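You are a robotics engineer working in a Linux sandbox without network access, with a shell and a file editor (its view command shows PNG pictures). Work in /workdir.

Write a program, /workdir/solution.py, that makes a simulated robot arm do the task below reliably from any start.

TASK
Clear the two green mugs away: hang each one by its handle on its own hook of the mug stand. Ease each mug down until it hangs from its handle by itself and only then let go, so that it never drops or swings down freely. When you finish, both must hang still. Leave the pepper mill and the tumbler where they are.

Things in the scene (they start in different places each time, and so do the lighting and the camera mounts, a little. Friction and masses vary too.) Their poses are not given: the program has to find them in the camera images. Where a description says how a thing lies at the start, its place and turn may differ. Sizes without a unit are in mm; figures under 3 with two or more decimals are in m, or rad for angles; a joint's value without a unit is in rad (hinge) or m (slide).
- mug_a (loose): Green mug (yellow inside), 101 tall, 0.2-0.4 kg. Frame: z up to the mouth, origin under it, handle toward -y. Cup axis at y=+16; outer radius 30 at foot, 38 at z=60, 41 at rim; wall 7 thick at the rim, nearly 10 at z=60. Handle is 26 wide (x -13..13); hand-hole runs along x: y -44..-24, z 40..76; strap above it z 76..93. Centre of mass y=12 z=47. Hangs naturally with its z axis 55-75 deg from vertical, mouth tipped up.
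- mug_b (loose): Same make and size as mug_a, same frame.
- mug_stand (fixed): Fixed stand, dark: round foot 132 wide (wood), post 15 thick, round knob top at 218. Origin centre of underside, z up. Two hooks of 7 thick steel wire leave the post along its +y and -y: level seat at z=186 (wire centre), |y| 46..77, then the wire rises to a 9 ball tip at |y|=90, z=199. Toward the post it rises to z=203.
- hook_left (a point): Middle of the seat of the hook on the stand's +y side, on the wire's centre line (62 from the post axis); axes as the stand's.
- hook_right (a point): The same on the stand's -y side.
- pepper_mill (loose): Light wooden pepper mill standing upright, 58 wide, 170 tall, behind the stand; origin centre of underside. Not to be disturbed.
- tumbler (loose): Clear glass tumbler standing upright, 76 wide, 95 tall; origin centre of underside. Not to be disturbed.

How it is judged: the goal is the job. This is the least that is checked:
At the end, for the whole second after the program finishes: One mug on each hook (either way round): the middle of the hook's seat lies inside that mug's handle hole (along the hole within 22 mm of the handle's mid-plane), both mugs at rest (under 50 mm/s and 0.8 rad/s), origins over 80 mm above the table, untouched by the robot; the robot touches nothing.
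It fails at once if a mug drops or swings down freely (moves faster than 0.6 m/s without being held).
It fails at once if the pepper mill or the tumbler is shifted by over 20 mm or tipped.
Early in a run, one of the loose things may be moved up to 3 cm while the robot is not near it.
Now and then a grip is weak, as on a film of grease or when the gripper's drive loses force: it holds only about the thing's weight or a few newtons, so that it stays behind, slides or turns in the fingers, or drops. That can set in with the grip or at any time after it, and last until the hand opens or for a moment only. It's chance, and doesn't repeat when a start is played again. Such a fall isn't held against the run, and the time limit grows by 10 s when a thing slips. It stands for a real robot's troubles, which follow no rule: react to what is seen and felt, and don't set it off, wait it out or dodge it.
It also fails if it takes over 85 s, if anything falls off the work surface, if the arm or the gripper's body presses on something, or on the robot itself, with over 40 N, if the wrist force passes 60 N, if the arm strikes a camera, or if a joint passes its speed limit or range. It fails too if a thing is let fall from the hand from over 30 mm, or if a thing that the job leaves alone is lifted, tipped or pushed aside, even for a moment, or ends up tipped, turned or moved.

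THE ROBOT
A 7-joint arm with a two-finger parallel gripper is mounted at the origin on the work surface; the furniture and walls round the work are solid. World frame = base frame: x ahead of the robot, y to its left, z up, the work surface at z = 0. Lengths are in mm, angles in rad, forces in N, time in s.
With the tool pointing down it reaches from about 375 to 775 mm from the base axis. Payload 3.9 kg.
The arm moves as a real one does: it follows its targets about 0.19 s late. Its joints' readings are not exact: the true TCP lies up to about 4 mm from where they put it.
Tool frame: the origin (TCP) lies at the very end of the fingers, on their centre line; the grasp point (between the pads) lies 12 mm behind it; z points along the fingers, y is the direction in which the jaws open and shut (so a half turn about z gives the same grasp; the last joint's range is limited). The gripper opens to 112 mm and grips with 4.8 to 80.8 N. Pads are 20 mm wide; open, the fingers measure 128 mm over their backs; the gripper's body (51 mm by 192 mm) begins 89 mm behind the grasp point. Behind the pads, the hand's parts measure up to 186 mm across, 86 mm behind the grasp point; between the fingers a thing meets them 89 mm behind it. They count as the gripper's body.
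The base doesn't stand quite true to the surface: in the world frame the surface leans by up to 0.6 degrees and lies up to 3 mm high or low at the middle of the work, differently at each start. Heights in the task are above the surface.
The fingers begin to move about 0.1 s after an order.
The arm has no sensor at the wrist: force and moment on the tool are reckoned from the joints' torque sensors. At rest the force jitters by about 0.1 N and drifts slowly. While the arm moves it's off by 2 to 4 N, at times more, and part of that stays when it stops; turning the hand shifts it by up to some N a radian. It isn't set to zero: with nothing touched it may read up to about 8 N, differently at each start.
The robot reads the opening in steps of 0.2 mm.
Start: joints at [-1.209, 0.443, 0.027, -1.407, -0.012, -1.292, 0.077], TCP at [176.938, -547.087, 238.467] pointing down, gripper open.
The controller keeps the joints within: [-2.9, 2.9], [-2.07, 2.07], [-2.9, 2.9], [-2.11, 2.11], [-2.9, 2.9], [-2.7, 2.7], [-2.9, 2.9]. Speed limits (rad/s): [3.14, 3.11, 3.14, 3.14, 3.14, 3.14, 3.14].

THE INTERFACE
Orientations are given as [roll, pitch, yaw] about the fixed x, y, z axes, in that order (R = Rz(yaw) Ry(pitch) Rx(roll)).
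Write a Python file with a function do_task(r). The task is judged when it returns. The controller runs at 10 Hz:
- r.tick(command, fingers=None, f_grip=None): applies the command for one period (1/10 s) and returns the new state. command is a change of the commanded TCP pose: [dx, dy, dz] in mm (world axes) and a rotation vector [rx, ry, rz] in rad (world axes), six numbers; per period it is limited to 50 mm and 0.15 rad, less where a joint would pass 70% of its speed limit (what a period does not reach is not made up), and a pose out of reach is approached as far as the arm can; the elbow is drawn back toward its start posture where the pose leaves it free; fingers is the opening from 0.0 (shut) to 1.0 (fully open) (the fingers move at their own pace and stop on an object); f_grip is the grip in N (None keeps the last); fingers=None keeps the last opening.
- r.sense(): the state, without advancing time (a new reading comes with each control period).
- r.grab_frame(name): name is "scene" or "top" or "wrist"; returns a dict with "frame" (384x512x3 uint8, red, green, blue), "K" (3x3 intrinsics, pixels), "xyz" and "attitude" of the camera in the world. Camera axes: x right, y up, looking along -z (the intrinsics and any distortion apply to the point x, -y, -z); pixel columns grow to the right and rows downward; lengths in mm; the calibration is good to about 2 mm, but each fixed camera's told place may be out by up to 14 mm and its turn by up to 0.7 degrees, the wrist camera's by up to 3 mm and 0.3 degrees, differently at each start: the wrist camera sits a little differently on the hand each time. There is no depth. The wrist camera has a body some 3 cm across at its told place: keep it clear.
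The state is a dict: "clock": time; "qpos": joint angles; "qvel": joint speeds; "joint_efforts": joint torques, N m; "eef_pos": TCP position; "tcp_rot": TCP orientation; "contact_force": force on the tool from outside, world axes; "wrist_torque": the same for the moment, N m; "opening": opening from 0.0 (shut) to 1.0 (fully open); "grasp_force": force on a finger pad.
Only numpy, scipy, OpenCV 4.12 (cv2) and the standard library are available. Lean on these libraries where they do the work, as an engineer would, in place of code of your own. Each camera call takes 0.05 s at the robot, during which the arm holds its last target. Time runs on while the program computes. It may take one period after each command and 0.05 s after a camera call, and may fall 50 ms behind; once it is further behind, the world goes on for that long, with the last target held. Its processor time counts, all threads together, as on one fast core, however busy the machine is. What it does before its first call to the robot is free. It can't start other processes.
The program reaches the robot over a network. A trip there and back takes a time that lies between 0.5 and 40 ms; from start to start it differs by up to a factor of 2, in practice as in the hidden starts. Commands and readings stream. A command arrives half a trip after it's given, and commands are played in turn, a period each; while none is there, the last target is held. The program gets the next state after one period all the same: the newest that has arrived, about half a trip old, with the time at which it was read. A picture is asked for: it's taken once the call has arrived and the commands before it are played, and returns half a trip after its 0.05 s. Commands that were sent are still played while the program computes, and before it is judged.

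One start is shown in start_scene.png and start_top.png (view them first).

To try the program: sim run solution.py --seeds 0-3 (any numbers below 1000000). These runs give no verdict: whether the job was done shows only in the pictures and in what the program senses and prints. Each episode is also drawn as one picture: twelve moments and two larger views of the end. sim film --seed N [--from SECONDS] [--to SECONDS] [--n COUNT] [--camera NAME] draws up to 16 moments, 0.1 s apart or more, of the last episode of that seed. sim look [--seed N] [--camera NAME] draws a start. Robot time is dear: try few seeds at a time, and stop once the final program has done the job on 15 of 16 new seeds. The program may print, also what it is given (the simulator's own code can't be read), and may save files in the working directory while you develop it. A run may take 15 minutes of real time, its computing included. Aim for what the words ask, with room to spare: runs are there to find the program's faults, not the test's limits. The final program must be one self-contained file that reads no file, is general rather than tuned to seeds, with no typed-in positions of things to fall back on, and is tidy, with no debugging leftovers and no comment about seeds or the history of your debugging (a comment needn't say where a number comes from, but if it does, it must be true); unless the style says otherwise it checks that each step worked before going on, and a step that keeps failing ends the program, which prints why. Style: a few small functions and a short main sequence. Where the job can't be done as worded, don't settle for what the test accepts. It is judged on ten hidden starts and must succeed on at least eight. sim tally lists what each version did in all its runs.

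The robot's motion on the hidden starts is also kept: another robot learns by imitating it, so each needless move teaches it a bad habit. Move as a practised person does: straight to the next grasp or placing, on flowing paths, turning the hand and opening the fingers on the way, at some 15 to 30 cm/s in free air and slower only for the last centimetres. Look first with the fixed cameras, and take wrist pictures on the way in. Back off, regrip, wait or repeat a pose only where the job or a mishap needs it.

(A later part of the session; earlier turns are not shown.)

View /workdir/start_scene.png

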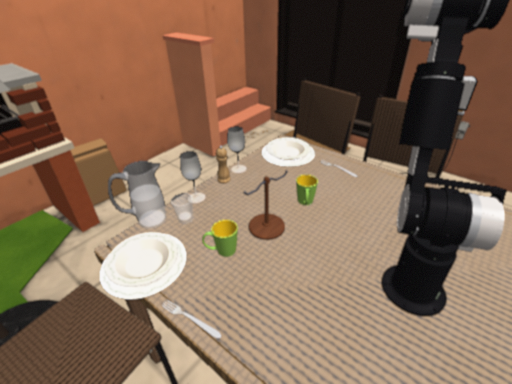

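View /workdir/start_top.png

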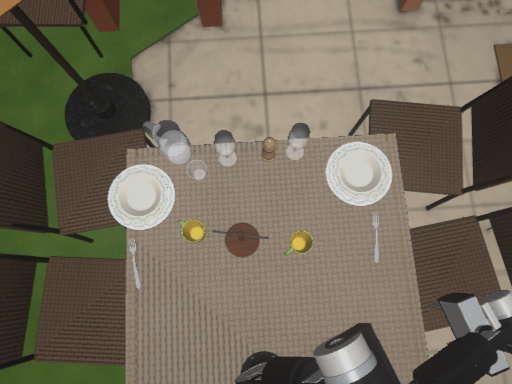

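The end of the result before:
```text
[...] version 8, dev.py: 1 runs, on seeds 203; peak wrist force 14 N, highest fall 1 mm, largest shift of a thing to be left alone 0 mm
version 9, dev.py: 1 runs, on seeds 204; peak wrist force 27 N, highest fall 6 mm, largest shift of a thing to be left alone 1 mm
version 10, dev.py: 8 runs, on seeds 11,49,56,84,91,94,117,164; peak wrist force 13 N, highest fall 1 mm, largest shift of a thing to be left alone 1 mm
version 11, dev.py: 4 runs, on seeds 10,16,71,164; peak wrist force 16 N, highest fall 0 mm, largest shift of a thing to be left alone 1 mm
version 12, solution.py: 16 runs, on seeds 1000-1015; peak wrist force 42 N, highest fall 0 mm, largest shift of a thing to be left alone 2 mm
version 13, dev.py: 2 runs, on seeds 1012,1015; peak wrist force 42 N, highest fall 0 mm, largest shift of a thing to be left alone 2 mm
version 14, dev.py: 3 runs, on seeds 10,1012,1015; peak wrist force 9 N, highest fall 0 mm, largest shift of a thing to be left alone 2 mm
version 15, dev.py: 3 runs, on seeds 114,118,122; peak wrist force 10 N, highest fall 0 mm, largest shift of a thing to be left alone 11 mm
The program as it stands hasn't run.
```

```bash
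cd /workdir && sed -n 259,478p solution.py
```

```bash
cd /workdir && cat off.py ed.py sh.py; ls pics | tail -20; cat last.txt | head -150
```

```text
class Scene:
    """Where the stand, the mug being worked on and the other mug are believed to be."""

    def __init__(self, view):
        self.stand, mugs = find_stand(view), find_upright_mugs(view)[:2]
        if len(mugs) < 2:
            raise Mishap("two mugs are not to be seen")
        self.mug, self.other = sorted(mugs, key=lambda mug: moved(inv(self.stand), mug[:3, 3])[1])
        self.side = -1              # the hook in use: on the stand's -y or +y
        self.stand_seen = False     # by the wrist camera
        self.taken_from = None      # where the held mug's mouth would be if it were stood back

    def swap(self):
        self.mug, self.other, self.side = self.other, self.mug, -self.side

    def seat(self):
        return self.stand @ frame(0, self.side * SEAT_Y, SEAT_Z)

    def obstacles(self):
        """Balls to keep clear of; they are larger as long as only the top camera has placed the stand."""
        balls = np.vstack([moved(self.stand, STAND_BULK), moved(self.other, MUG_BULK)])
        return balls + [0, 0, 0, 0 if self.stand_seen else ROOM]

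    def hooked(self, mug):
        return np.all(np.abs(moved(inv(mug), self.seat()[:3, 3]) - HOLE) < [15, 18, 22])

    def hanging(self, tilt, wire=CROOK):
        """The mug's frame when it is tilted by so much and the seat is at the point wire of it."""
        return self.seat() @ frame(pitch=-tilt) @ frame(*np.negative(wire))

    def sight_stand(self, view):
        gates = (10, 3) if self.stand_seen else (45, 12, 3)
        stand, matched = fit(view, STAND_LOOKS, self.stand, [15, 15, 3, 0.003, 0.003, 0.04], gates)
        if matched:
            self.stand, self.stand_seen = stand, True
        return matched > 0

    def sight_mug(self, view, guess):
        """Find the mug near a guess, from which it may have turned as it would between the pads."""
        for pitch in 0, 0.4, -0.4:
            mug, matched = fit_mug(view, guess @ frame(pitch=pitch))
            if matched:
                self.mug = mug
                return
        raise Mishap("the mug is not where it should be")

    def sight_on_table(self, view):
        """Find the mug near where it is believed to be, standing or fallen. Returns whether it was seen in full."""
        for mug in find_upright_mugs(view):
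            if apart(mug, self.mug) < 100:
                handle_seen = view.sample(view.masks["glaze"], moved(mug, STRAP)[None]).mean() > 0.7
                guess = frame(*mug[:3, 3], yaw=pose_of(mug if handle_seen else self.mug)[5])
                mug, matched = fit_mug(view, guess)
                self.mug = levelled(mug) if matched else guess
                return matched > 0
        for centre in self.loose_patches(view):
            mug = find_lying_mug(view, centre)
            if mug is not None:
                self.mug = mug
                return True
        raise Mishap("the mug is not where it should be")

    def loose_patches(self, view):
        """The middles of the mug-sized green patches that are not the other mug, nearest first."""
        free = view.masks["mug"].astype(np.uint8)
        other = view.pixels(moved(self.other, np.vstack([1.2 * CUP, HANDLE[:, :3]])))
        cv2.fillConvexPoly(free, cv2.convexHull(other.astype(np.int32)), 0)
        return sorted(view.patches(free, 37, 2500, 14000), key=lambda point: norm(point[:2] - self.mug[:2, 3]))


# ---------------------------------------------------------------- moving

class Arm:
    """Keeps the commanded pose of the hand and leads it along paths."""

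    def __init__(self, r):
        self.r, self.state = r, r.sense()
        self.pose, self.speed = self.measured(0.0), 0.0
        self.trail = [np.r_[self.state["clock"], self.pose]]
        self.camera_to_hand = inv(self.look().camera) @ frame(*self.pose)
        self.load = None        # the held mug's frame in the hand
        self.grips = [0]        # the grip ordered in each period

    def measured(self, near_yaw):
        return pose_of(frame(*self.state["eef_pos"], *self.state["tcp_rot"]) @ FINGERS_DOWN, near_yaw)

    def look(self, camera="wrist"):
        return View(self.r, camera)

    def hand_in(self, view):
        """The hand's frame at the moment a wrist picture was taken."""
        return view.camera @ self.camera_to_hand

    def opening(self):
        return self.state["opening"] * FULL_OPENING

    def pressing(self):
        """Whether the pads press with about the force that has lately been ordered."""
        return self.state["grasp_force"] > 0.7 * min(self.grips[-4:])

    def step(self, pose, opening=None, grip=None):
        turn = Rotation.from_euler("xyz", pose[3:]) * Rotation.from_euler("xyz", self.pose[3:]).inv()
        fingers = None if opening is None else opening / FULL_OPENING
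        self.state = self.r.tick(np.r_[pose[:3] - self.pose[:3], turn.as_rotvec()], fingers, grip)
        self.pose = pose.copy()
        self.trail.append(np.r_[self.state["clock"], pose])
        self.grips.append(self.grips[-1] if grip is None else grip)
        if self.load is not None and self.opening() < 70:
            self.load = None
            raise Mishap("the mug slipped out of the fingers")

    def wait(self, periods, **fingers):
        self.speed = 0.0
        for _ in range(periods):
            self.step(self.pose, **fingers)

    def note_shortfall(self):
        """Allow for any part of the commands that the controller has dropped at its limits."""
        clock, *parts = np.array(self.trail[-8:]).T
        earlier = np.array([np.interp(clock[-1] - np.linspace(*LAG, 20), clock, part) for part in parts]).T
        shortfall = min(self.measured(self.pose[5]) - earlier, key=norm)
        if norm(shortfall[:3]) > 8 or norm(shortfall[3:]) > 0.08:
            self.pose += shortfall

    def follow(self, path, top_speed, end_speed=0, look=False, max_force=np.inf, feel_grip=False, **fingers):
        """Run along a path of poses. With look, return a wrist picture taken just before its end."""
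        poses = paced(np.vstack([self.pose, path]), self.speed, top_speed, end_speed)
        force, view = self.state["contact_force"], None
        for count, pose in enumerate(poses, 1):
            if look and count == len(poses):
                view = self.look()
            self.step(pose, **fingers)
            if norm(self.state["contact_force"] - force) > max_force:
                self.step(self.trail[-min(5, len(self.trail))][1:])
                raise Mishap("the way was blocked")
            if feel_grip and not self.pressing():
                raise Mishap("the grip lost its force")
        self.speed = end_speed
        if look:
            self.note_shortfall()
        return view

    def shifted(self, offset):
        return self.pose + np.r_[offset, 0, 0, 0]

    def drawn_back(self, distance):
        return self.shifted(frame(*self.pose)[:3, 2] * distance)


def paced(path, speed, top_speed, end_speed):
    """One pose per period along a path, gathering speed and braking smoothly. Turning counts as travel."""
    pieces = np.diff(path, axis=0)
    along = np.cumsum(np.r_[0, np.maximum(norm(pieces[:, :3], axis=1), MM_PER_RAD * norm(pieces[:, 3:], axis=1))])
    marks, gain = [0.0], ACCELERATION * PERIOD
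    while marks[-1] < along[-1] or len(marks) < 3:
        braking = np.sqrt(end_speed ** 2 + ACCELERATION * max(along[-1] - marks[-1], 0.1))
        speed = min(max(top_speed, speed - gain), speed + gain, braking)
        marks.append(marks[-1] + speed * PERIOD)
    return np.array([np.interp(np.array(marks[1:]) * along[-1] / marks[-1], along, part) for part in path.T]).T


def curve(start, corner, end):
    """A path from start to end that bends toward the point corner while it turns evenly."""
    t = np.linspace(0, 1, 17)[:, None]
    return (1 - t) ** 2 * start + 2 * t * (1 - t) * np.r_[corner[:3], (start + end)[3:] / 2] + t ** 2 * end


def clearance(poses, obstacles, load=None):
    """At each pose, the room that the hand and its load have to the obstacles and to the arm's limits."""
    turns = Rotation.from_euler("xyz", poses[:, 3:]).as_matrix()
    local = (obstacles[:, :3] - poses[:, None, :3]) @ turns
    folded = np.where([False, True, False], np.abs(local), local)[:, :, None]
    gaps = norm(folded - np.clip(folded, HAND_BOXES[:, :3], HAND_BOXES[:, 3:]), axis=3).min(axis=2)
    if load is not None:
        balls = moved(load, MUG_BULK)
        gaps = np.minimum(gaps, (norm(local[:, :, None] - balls[:, :3], axis=3) - balls[:, 3]).min(axis=2))
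    wrist = poses[:, :3] + turns @ WRIST - SHOULDER
    reach, twist = norm(wrist, axis=1), np.abs(poses[:, 5] - np.arctan2(wrist[:, 1], wrist[:, 0]) - 0.08)
    return np.min([(gaps - obstacles[:, 3]).min(axis=1), reach - REACH[0], REACH[1] - reach, 100 * (TWIST - twist)], 0)


def route(arm, scene, end, corner):
    """A curve to the pose end that has room all the way, with its corner as near the wished one as may be."""
    obstacles, tried = scene.obstacles(), []
    needed = min(2 * ROOM, *clearance(np.array([arm.pose, end]), obstacles, arm.load)) - 3
    for offset in sorted(product((0, -60, 60, -140), (0, -60, 60, -140, 140), (0, 70, 150)), key=norm):
        path = curve(arm.pose, corner[:3] + offset, end)
        tried.append((clearance(path, obstacles, arm.load).min(), path))
        if tried[-1][0] >= needed:
            return path
    room, path = max(tried, key=lambda option: option[0])
    if room < min(3, needed - 3):
        raise Mishap("there is no free way")
    return path


# ---------------------------------------------------------------- taking a mug

def upright(mug):
    return mug[2, 2] > 0.8


def grasp_pose(mug, turn, lean, depth):
    """The hand's pose across the rim: turned from the handle, leaning about the jaws, the rim so deep in."""
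    return pose_of(mug @ frame(pitch=lean, yaw=turn) @ frame(z=-depth), np.arctan2(mug[1, 3], mug[0, 3]) + 0.1)


def choose_grasp(arm, scene):
    """The plainest grasp (turn, lean, depth) that has room. Only one with no turn will do for hanging."""
    if upright(scene.mug):
        grasps = np.array(list(product(rad([0, 20, -20, 35, -35, 50, -50, 130, -130]),
                                       rad(range(-30, 31, 10)), (DEEP, SHALLOW))))
        awkward = np.abs(grasps[:, 1]) + (grasps[:, 2] < DEEP) / 6 + 3 * (grasps[:, 0] != 0)
    else:
        side = np.sign(scene.mug[2, 1])
        grasps = np.array([(side * rad(turn), sense * rad(lean), SHALLOW)
                           for turn, sense in ((126, 1), (-54, -1)) for lean in (55, 70, 85, 100)])
        awkward = np.abs(np.abs(grasps[:, 1]) - rad(70)) + (grasps[:, 1] < 0)
    poses = np.array([grasp_pose(scene.mug, *grasp) for grasp in grasps])
    above = poses + np.c_[Rotation.from_euler("xyz", poses[:, 3:]).apply([0, 0, 40]), 0 * poses[:, 3:]]
```

```text
from solution import *
import pickle,time
np.set_printoptions(suppress=True,linewidth=170,precision=1)
class R:
    def __init__(s,f): s.f=f
    def grab_frame(s,n): return s.f
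def P(T):
    if T is None: return None
    p=pose_of(T);return np.r_[p[:3],np.degrees(p[3:])]
f0=pickle.load(open('data/p0.pkl','rb'))['top']
def lookview(sd):
    im=cv2.imread(f'looks/top_{sd}.png')[...,::-1].copy();return View(R(dict(f0,frame=im,xyz=np.array([369,20,1420.]),attitude=np.array([.17,0,-1.571]))),'top')
s=open('/workdir/solution.py').read()
def rep(a,b):
    global s
    assert s.count(a)==1,(s.count(a),a)
    s=s.replace(a,b)
def block(a,b,new):
    global s
    i=s.index(a);j=s.index(b,i);s=s[:i]+new+s[j:]
def save(): open('/workdir/solution.py','w').write(s)
import sys
from off import *
out=[]
for a in sys.argv[1:]:
    m=a.endswith('m');k,i=a.rstrip('m').split(':');log,fr,notes=pickle.load(open(f'data/run_{k}.pkl','rb'));n,t,f=fr[int(i)]
    o=f['frame'][...,::-1].copy()
    if m:
        v=View(R(f),n);o//=2
        for c,col in dict(mug=(0,255,0),lining=(0,255,255),wire=(255,0,0),wood=(0,0,255)).items(): o[v.masks[c]]=col
    out.append(cv2.putText(o,f'{a} {t:.1f}',(5,375),0,.6,(255,255,255),2))
out+=[out[0]*0]*(-len(out)%3)
cv2.imwrite('t.png',np.vstack([np.hstack(out[i:i+3]) for i in range(0,len(out),3)]))
film_60_1012.png
film_60_1015.png
film_61_122.png
film_62_118.png
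film_63_114.png
film_7_0.png
film_7_1.png
film_8_10.png
film_9_16.png
look_1.png
look_2.png
look_3.png
look_4.png
look_5.png
look_6.png
part_0_16.png
part_1_205.png
part_2_204.png
part_3_1012.png
part_4_1015.png
seed 114: ran (24.4 s)
  peaks (forces smoothed over 0.04 s; joint_speed as a share of its limit): {'wrist_N': 8.63, 'joint_speed': 0.44}
  printed:
    At 12.6 s the grip lost its force.
    At 12.8 s the mug slipped out of the fingers.
    Both mugs hang still.
    KEY 3748856694
    stand [668.0, 76.0, 0.0, 0.0, 0.0, 12.0] mugs [461.9, -403.3, 101.0, 0.0, 0.0, 36.0] [477.5, 113.8, 101.0, 0.0, 0.0, 64.0]
      0.0 > approach
      0.0    route 0ms f1 room 161 off [0, 0, 0]
      1.9    fit_mug 43ms f2 n556 [479.2, -383.0, 105.6, -0.8, 0.3, 39.7] hand [66.2, 17.3, -145.0, -0.4, 0.4, 18.0] wire [409.3, 176.4, 85.2] com [-276.5, -346.7, -134.4]
      1.9    sight_stand False [668.0, 76.0, 0.0, 0.0, 0.0, 12.0]
      1.9 > grip
      1.9    choose_grasp 24ms f2 [ 0.  0. 28.]
      1.9    route 0ms f2 room 161 off [0, 0, 0]
      2.6    fit_mug 43ms f3 n701 [480.0, -383.5, 104.1, -0.7, 0.3, 39.6] hand [-1.0, 0.8, -43.6, -0.4, 0.6, 0.5] wire [408.6, 178.3, 86.3] com [-275.9, -347.2, -135.9]
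      3.8 > carry
      3.8    route 0ms f3 room 21 off [0, 0, 0]
      5.4    fit_mug 55ms f4 n543 [611.8, -128.0, 233.7, -0.9, 0.4, 15.0] hand [0.3, 0.6, 25.9, -0.8, 0.9, -0.3] wire [104.3, 121.2, -45.1] com [-93.8, -126.4, -6.3]
      5.4    sight_stand True [683.4, 96.0, -0.3, -1.0, -0.0, 11.3]
      5.4 > thread
      6.2    fit_mug 54ms f5 n598 [651.7, -48.7, 240.0, 1.0, 5.1, 14.1] hand [1.3, 0.5, 25.9, 1.0, 5.2, 2.4] wire [67.5, 73.1, -48.8] com [-60.2, -76.0, -2.1]
      6.2    sight_stand True [684.4, 96.5, -0.9, -0.3, -0.3, 12.3]
      6.8 > ease_down
      7.9    fit_mug 43ms f6 n533 [633.2, 22.2, 188.9, 0.7, -23.2, 12.1] hand [-0.9, 0.4, 24.4, 1.0, -16.1, 2.3] wire [58.2, 0.5, -28.7] com [-40.1, 0.2, -44.4]
      8.4 > settle
      8.7    fit_mug 40ms f7 n667 [647.2, 24.7, 147.4, 0.1, -63.5, 13.4] hand [-3.5, 0.1, 25.7, 1.8, -44.8, 2.2] wire [56.6, 0.2, -28.3] com [-0.8, 0.2, -58.5]
      8.7 > let_go
      9.6    fit_mug 23ms f8 n819 [647.6, 23.9, 143.7, -0.1, -65.6, 15.2] hand [3.5, -0.7, 8.8, 2.3, -47.4, 3.3] wire [58.8, -0.4, -28.7] com [0.1, 0.7, -60.3]
      9.6 > approach
      9.6    route 0ms f8 room 17 off [0, 0, 0]
     10.6    fit_mug 36ms f9 n496 [493.9, 132.8, 102.1, -0.7, -1.6, 67.2] hand [5.6, 48.6, -143.9, 1.0, 3.5, 18.7] wire [93.7, -153.6, 78.0] com [-174.4, 17.8, -135.4]
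     10.6 > grip
     10.6    choose_grasp 24ms f9 [ 0.  0. 28.]
     10.6    route 0ms f9 room 73 off [0, 0, 0]
     11.3    fit_mug 44ms f10 n720 [494.3, 134.0, 100.7, -0.7, 1.5, 66.8] hand [1.1, -2.3, -44.0, -0.7, 1.8, 0.2] wire [88.7, -153.2, 84.5] com [-175.4, 16.5, -137.0]
     11.3    sight_stand True [684.9, 99.8, -2.4, -0.3, -0.3, 11.3]
     12.5 > carry
     12.5    route 3ms f10 room 35 off [0, 0, 0]
     12.6 > secure_hold
     12.8 > search
     13.0    route 0ms f10 room 68 off [0, 0, 0]
     14.3    fit_mug 12ms f11 n0 [622.1, 151.2, 140.5, -0.7, -66.1, 11.9] hand [67.5, -102.0, -119.4, -0.8, -66.1, -49.8] wire [59.6, 0.0, -29.1] com [0.0, -0.0, -60.9]
     14.3    fit_mug 16ms f11 n0 [608.1, 148.6, 170.1, -0.3, -37.5, 11.5] hand [58.5, -90.9, -89.8, -0.4, -37.4, -50.3] wire [59.6, 0.0, -29.1] com [-29.2, -0.0, -53.5]
     14.3    fit_mug 12ms f11 n0 [648.3, 156.4, 121.5, -176.7, -85.2, -172.0] hand [84.3, -122.6, -138.5, -176.0, -85.2, 125.5] wire [59.6, -0.0, -29.1] com [29.2, -0.0, -53.5]
     14.3 > approach
     14.3    route 3ms f11 room 117 off [0, 0, 0]
     14.8    fit_mug 40ms f12 n473 [500.8, 132.9, 103.5, -0.9, 0.6, 73.7] hand [-5.2, -3.4, -158.0, -0.9, 0.7, 11.8] wire [74.4, -157.5, 78.2] com [-171.6, 8.7, -133.0]
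     14.8 > grip
     14.8    choose_grasp 28ms f12 [ 0.  0. 28.]
     14.8    route 0ms f12 room 70 off [0, 0, 0]
     15.5    fit_mug 36ms f13 n701 [500.6, 132.4, 100.7, -0.3, 0.6, 73.2] hand [-0.0, 0.5, -45.2, -0.0, 1.0, 2.1] wire [76.2, -156.0, 82.7] com [-172.4, 8.6, -135.8]
     15.5    sight_stand True [684.9, 99.9, -2.4, -0.2, -0.3, 11.2]
     16.7 > carry
     16.7    route 3ms f13 room 35 off [0, 0, 0]
     17.8    fit_mug 44ms f14 n563 [566.2, 208.1, 221.6, -0.1, 0.5, 24.3] hand [0.5, 0.5, 25.3, -0.1, 0.8, 0.0] wire [77.4, -86.2, -37.7] com [-91.3, 67.2, -15.2]
     17.8    sight_stand True [686.1, 100.3, -1.1, 0.0, -0.5, 12.4]
     17.8 > thread
     18.4    fit_mug 51ms f15 n563 [599.4, 221.9, 237.1, -0.5, 0.9, 12.1] hand [0.4, 0.5, 25.6, -0.6, 1.0, 0.2] wire [58.1, -74.7, -52.0] com [-53.8, 74.9, -1.4]
     18.4    sight_stand True [686.5, 100.1, -1.2, 0.1, -0.3, 12.7]
     19.2 > ease_down
     20.2    fit_mug 30ms f16 n512 [609.9, 143.7, 186.4, 1.1, -25.2, 12.1] hand [-1.6, 0.3, 26.0, 1.1, -17.9, -0.3] wire [57.5, 2.3, -28.8] com [-37.9, -1.5, -45.5]
     20.7 > settle
     21.0    fit_mug 44ms f17 n608 [622.6, 146.5, 145.5, 3.1, -64.3, 12.0] hand [-4.9, -0.1, 27.1, 2.9, -45.7, -0.4] wire [57.7, 1.3, -29.2] com [-1.2, -0.1, -59.2]
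     21.0 > let_go
     22.1    fit_mug 52ms f18 n728 [621.8, 143.8, 143.1, -7.4, -64.6, 21.9] hand [3.2, -4.9, -7.5, -3.2, -46.1, 6.1] wire [60.4, 0.2, -29.9] com [-2.4, -3.8, -61.2]
     22.1 > await_rest
     23.0    fit_mug 36ms f23 n759 [648.1, 25.7, 144.5, -2.3, -65.3, 16.6] hand [10.3, -124.9, -33.1, -0.3, -46.7, 2.5] wire [58.6, -0.6, -31.4] com [-2.5, -0.5, -59.0]
seed 114 drawn, picture: /workdir/pics/film_63_114.png
1 run
```

```bash
cd /workdir && grep -n -A3 "^seed 12[2]\|^seed 118" all.txt | head; grep -n KEY all.txt | tail -4; sim film --seed 122 --from 14 --to 21 --n 12 --camera scene
```

View /workdir/pics/film_61_122.png

```text
1983:seed 122: ran (21.34 s)
1984-  peaks (forces smoothed over 0.04 s; joint_speed as a share of its limit): {'wrist_N': 9.93, 'joint_speed': 0.49}
1985-  printed:
1986-    Both mugs hang still.
--
2032:seed 122 drawn, picture: /workdir/pics/film_61_122.png
2033-1 run
2034:seed 118: ran (24.13 s)
2035-  peaks (forces smoothed over 0.04 s; joint_speed as a share of its limit): {'wrist_N': 8.94, 'joint_speed': 0.44}
2036-  printed:
1934:    KEY 1246785740
1987:    KEY 1286911913
2038:    KEY 3847160226
2093:    KEY 3748856694
picture: /workdir/pics/part_5_122.png
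```

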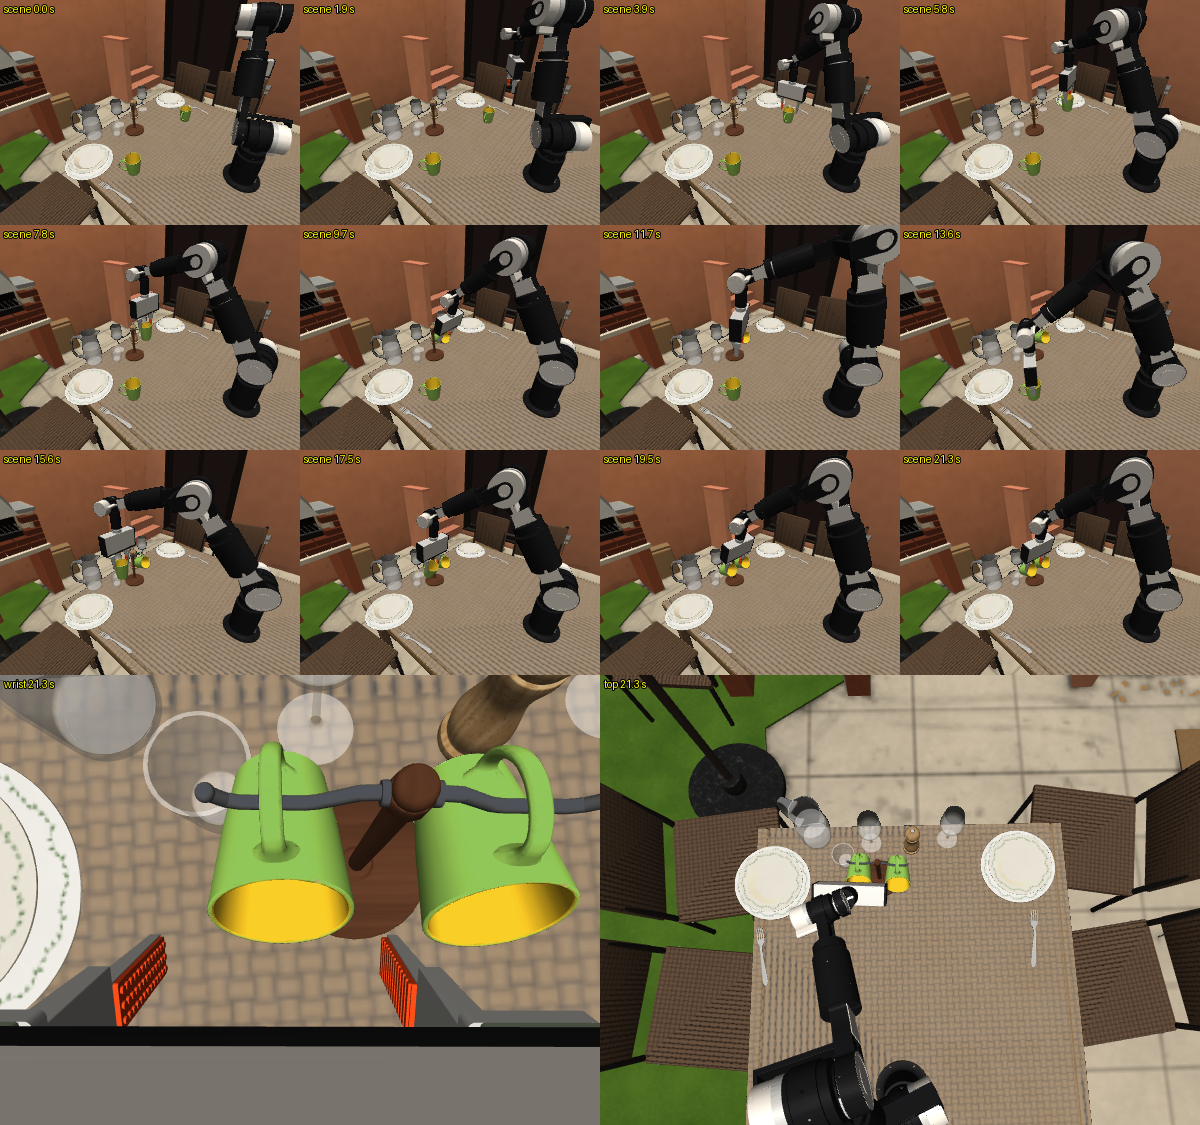

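```bash
cd /workdir && sed -n 1987,2031p all.txt | cut -c1-200 | tail -24; python3 sh.py 1286911913:11 1286911913:12 1286911913:13 3748856694:14 3748856694:15 3748856694:16 3847160226:11 3847160226:12 3847160226:13
```

View /workdir/t.png

```text
      9.5 > let_go
     10.4    fit_mug 47ms f8 n831 [633.4, 8.2, 146.2, 2.6, -65.1, -3.8] hand [0.5, 0.2, 12.1, 2.2, -46.7, -0.7] wire [58.9, -0.8, -29.7] com [-1.3, 2.4, -60.0]
     10.4 > approach
     10.4    route 4ms f8 room 14 off [0, 0, 0]
     12.0    fit_mug 20ms f9 n486 [444.9, 320.8, 104.2, -1.3, 0.0, 48.1] hand [17.7, 54.4, -146.1, -0.4, 3.0, 11.6] wire [22.7, -314.1, 75.0] com [-256.2, 179.5, -133.5]
     12.0 > grip
     12.0    choose_grasp 16ms f9 [ 0.  0. 28.]
     12.0    route 0ms f9 room 161 off [0, 0, 0]
     12.7    fit_mug 60ms f10 n701 [446.6, 320.5, 101.1, -0.7, 0.8, 47.4] hand [0.0, -3.8, -42.3, -0.9, 0.9, -0.1] wire [24.4, -311.8, 81.3] com [-255.3, 179.0, -136.7]
     14.1 > carry
     14.1    route 3ms f10 room 36 off [0, 0, 0]
     15.2    fit_mug 60ms f11 n575 [589.5, 247.9, 228.1, 0.6, -0.3, 5.1] hand [0.2, 0.1, 25.9, 0.5, 0.1, -0.8] wire [92.0, -128.0, -41.1] com [-106.3, 113.5, -10.6]
     15.2    sight_stand True [690.8, 67.0, -0.6, 0.5, -0.2, -3.6]
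     15.2 > thread
     15.8    fit_mug 64ms f12 n594 [640.0, 205.1, 238.9, 0.3, 0.5, -3.8] hand [0.3, 0.1, 26.5, 0.2, 0.6, -0.6] wire [59.5, -74.4, -52.2] com [-55.3, 74.6, -1.5]
     15.8    sight_stand True [690.9, 66.9, -0.4, 0.4, -0.1, -3.1]
     16.6 > ease_down
     17.5    fit_mug 40ms f13 n536 [630.5, 129.7, 190.3, 1.1, -22.7, -3.1] hand [-1.7, 0.1, 26.9, 0.9, -16.1, -0.5] wire [56.8, 0.6, -28.4] com [-38.9, -0.5, -43.9]
     18.0 > settle
     18.3    fit_mug 31ms f14 n621 [642.9, 129.1, 147.5, 4.2, -64.2, -4.3] hand [-5.4, -0.3, 28.3, 3.2, -45.5, -0.8] wire [56.9, 0.0, -29.1] com [-0.8, 1.4, -58.4]
     18.3 > let_go
     19.4    fit_mug 38ms f15 n793 [640.7, 127.0, 146.2, -3.9, -64.4, 3.4] hand [2.7, -3.4, -4.8, -1.2, -45.8, 3.6] wire [58.8, -0.6, -30.9] com [-2.8, -1.7, -59.4]
     19.4 > await_rest
     20.0    fit_mug 28ms f18 n746 [634.3, 7.1, 144.7, -1.4, -65.2, 0.7] hand [7.8, -122.5, -32.6, 0.2, -46.6, 1.9] wire [58.8, -3.3, -31.0] com [-2.4, 2.2, -59.5]
```

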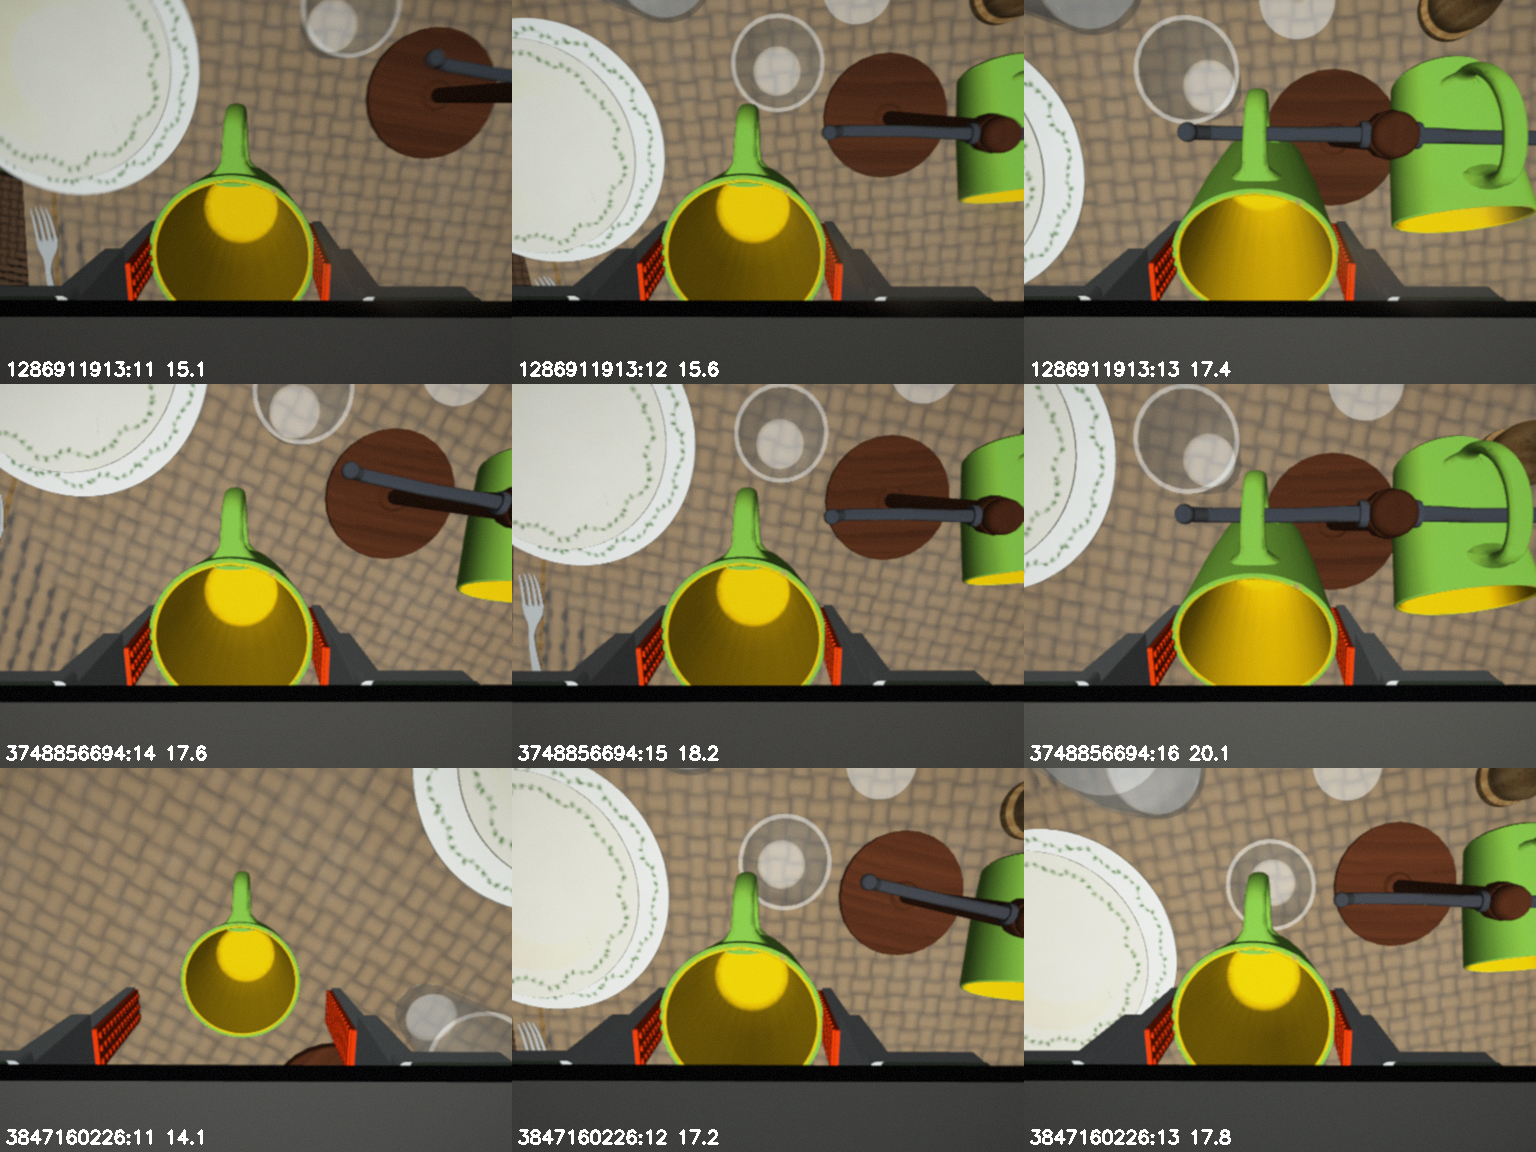

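```bash
cd /workdir && cat > ring.py <<'E'
from off import *
import re,glob,sys
def ring(view,stand,side=1,step=2):
    blue=view.rgb[2]
    ridge=cv2.morphologyEx(blue,cv2.MORPH_TOPHAT,np.ones((7,7),np.uint8)).clip(0,30)
    grid=np.array(list(product(np.arange(-100,130,step),side*np.arange(70,200,step),[95.])))
    sc=view.sample(ridge,moved(stand,grid[:,None]+rings((37,0)))).mean(1)
    return grid[sc.argmax()],sc.max()
def gap(p,y):
    best=1e9
    zs=np.linspace(-101,-41,13);pts0=rings(*[(np.interp(z,[-101,-89,-41],[29.5,32.5,38]),z) for z in zs],(25,-101),(15,-101))
    for t in np.linspace(0,HANG_TILT+rad(2),20):
        pts=moved(frame(0,y,186,pitch=-t)@frame(*-CROOK),pts0)
        dr=norm(pts[:,:2]-p[:2],axis=1)-38;dz=pts[:,2]-95
        best=min(best,np.where((dr<0)&(dz<0),dr,np.hypot(dr.clip(0),dz.clip(0))).min())
    return best
if __name__=='__main__':
  for k in sys.argv[1:]:
    log,fr,notes=pickle.load(open(f'data/run_{k}.pkl','rb'))
    st=eval([n for n in notes if 'sight_stand True' in n][-1].split('True')[1]);stand=frame(*st[:3],*rad(st[3:]))
    for i,(n,t,f) in enumerate(fr):
        if n=='wrist' and i>10:
            p,s=ring(View(R(f),n),stand,step=1)
            if s>15: print(k,i,round(t,1),p,round(s,1),np.array([gap(p,y) for y in (62,58,54,52,50,48)]))
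E
python3 ring.py 1286911913 3847160226 3748856694
```

```text
1286911913 12 15.6 [ 46. 117.  95.] 29.7 [-10.1  -6.2  -2.3  -0.3   1.7   3.4]
1286911913 13 17.4 [ 46. 118.  95.] 26.5 [-9.2 -5.2 -1.3  0.7  2.5  4.3]
1286911913 14 18.3 [ 55. 121.  95.] 20.3 [-3.5  0.2  3.9  5.6  7.1  8.7]
1286911913 15 19.2 [ 55. 121.  95.] 24.1 [-3.5  0.2  3.9  5.6  7.1  8.7]
1286911913 16 19.7 [ 56. 121.  95.] 24.4 [-3.   0.6  4.3  5.8  7.3  9. ]
1286911913 17 19.8 [ 56. 121.  95.] 24.3 [-3.   0.6  4.3  5.8  7.3  9. ]
1286911913 18 20.0 [ 56. 121.  95.] 24.5 [-3.   0.6  4.3  5.8  7.3  9. ]
3847160226 12 17.2 [  3. 132.  95.] 26.3 [ 1.2  4.7  8.7 10.6 12.5 14.4]
3847160226 13 17.8 [  3. 132.  95.] 26.3 [ 1.2  4.7  8.7 10.6 12.5 14.4]
3847160226 14 19.6 [  3. 131.  95.] 27.3 [ 0.3  3.8  7.7  9.6 11.5 13.4]
3847160226 15 20.6 [  3. 131.  95.] 19.3 [ 0.3  3.8  7.7  9.6 11.5 13.4]
3847160226 16 21.5 [  3. 130.  95.] 19.3 [-0.3  2.8  6.7  8.7 10.6 12.5]
3847160226 17 21.9 [  3. 131.  95.] 18.8 [ 0.3  3.8  7.7  9.6 11.5 13.4]
3847160226 18 22.1 [  3. 131.  95.] 19.1 [ 0.3  3.8  7.7  9.6 11.5 13.4]
3847160226 19 22.3 [  3. 131.  95.] 19.2 [ 0.3  3.8  7.7  9.6 11.5 13.4]
3847160226 20 22.4 [  3. 131.  95.] 19.5 [ 0.3  3.8  7.7  9.6 11.5 13.4]
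3847160226 21 22.6 [  3. 131.  95.] 19.0 [ 0.3  3.8  7.7  9.6 11.5 13.4]
3847160226 22 22.8 [  3. 131.  95.] 19.3 [ 0.3  3.8  7.7  9.6 11.5 13.4]
3748856694 14 17.6 [ 57. 115.  95.] 15.1 [-7.7 -4.3 -0.8  1.   2.8  4.7]
3748856694 15 18.2 [ 57. 115.  95.] 28.7 [-7.7 -4.3 -0.8  1.   2.8  4.7]
3748856694 16 20.1 [ 56. 115.  95.] 26.7 [-8.3 -4.8 -1.2  0.6  2.4  4.3]
3748856694 17 21.0 [ 59. 115.  95.] 20.5 [-6.6 -3.3  0.1  1.9  3.7  5.3]
3748856694 18 21.9 [ 61. 117.  95.] 22.8 [-3.8 -0.5  2.9  4.6  5.9  7.3]
3748856694 19 22.4 [ 61. 117.  95.] 24.1 [-3.8 -0.5  2.9  4.6  5.9  7.3]
3748856694 20 22.5 [ 61. 117.  95.] 24.2 [-3.8 -0.5  2.9  4.6  5.9  7.3]
3748856694 21 22.7 [ 61. 117.  95.] 23.6 [-3.8 -0.5  2.9  4.6  5.9  7.3]
3748856694 22 22.9 [ 61. 117.  95.] 23.7 [-3.8 -0.5  2.9  4.6  5.9  7.3]
3748856694 23 23.0 [ 61. 117.  95.] 24.2 [-3.8 -0.5  2.9  4.6  5.9  7.3]
```

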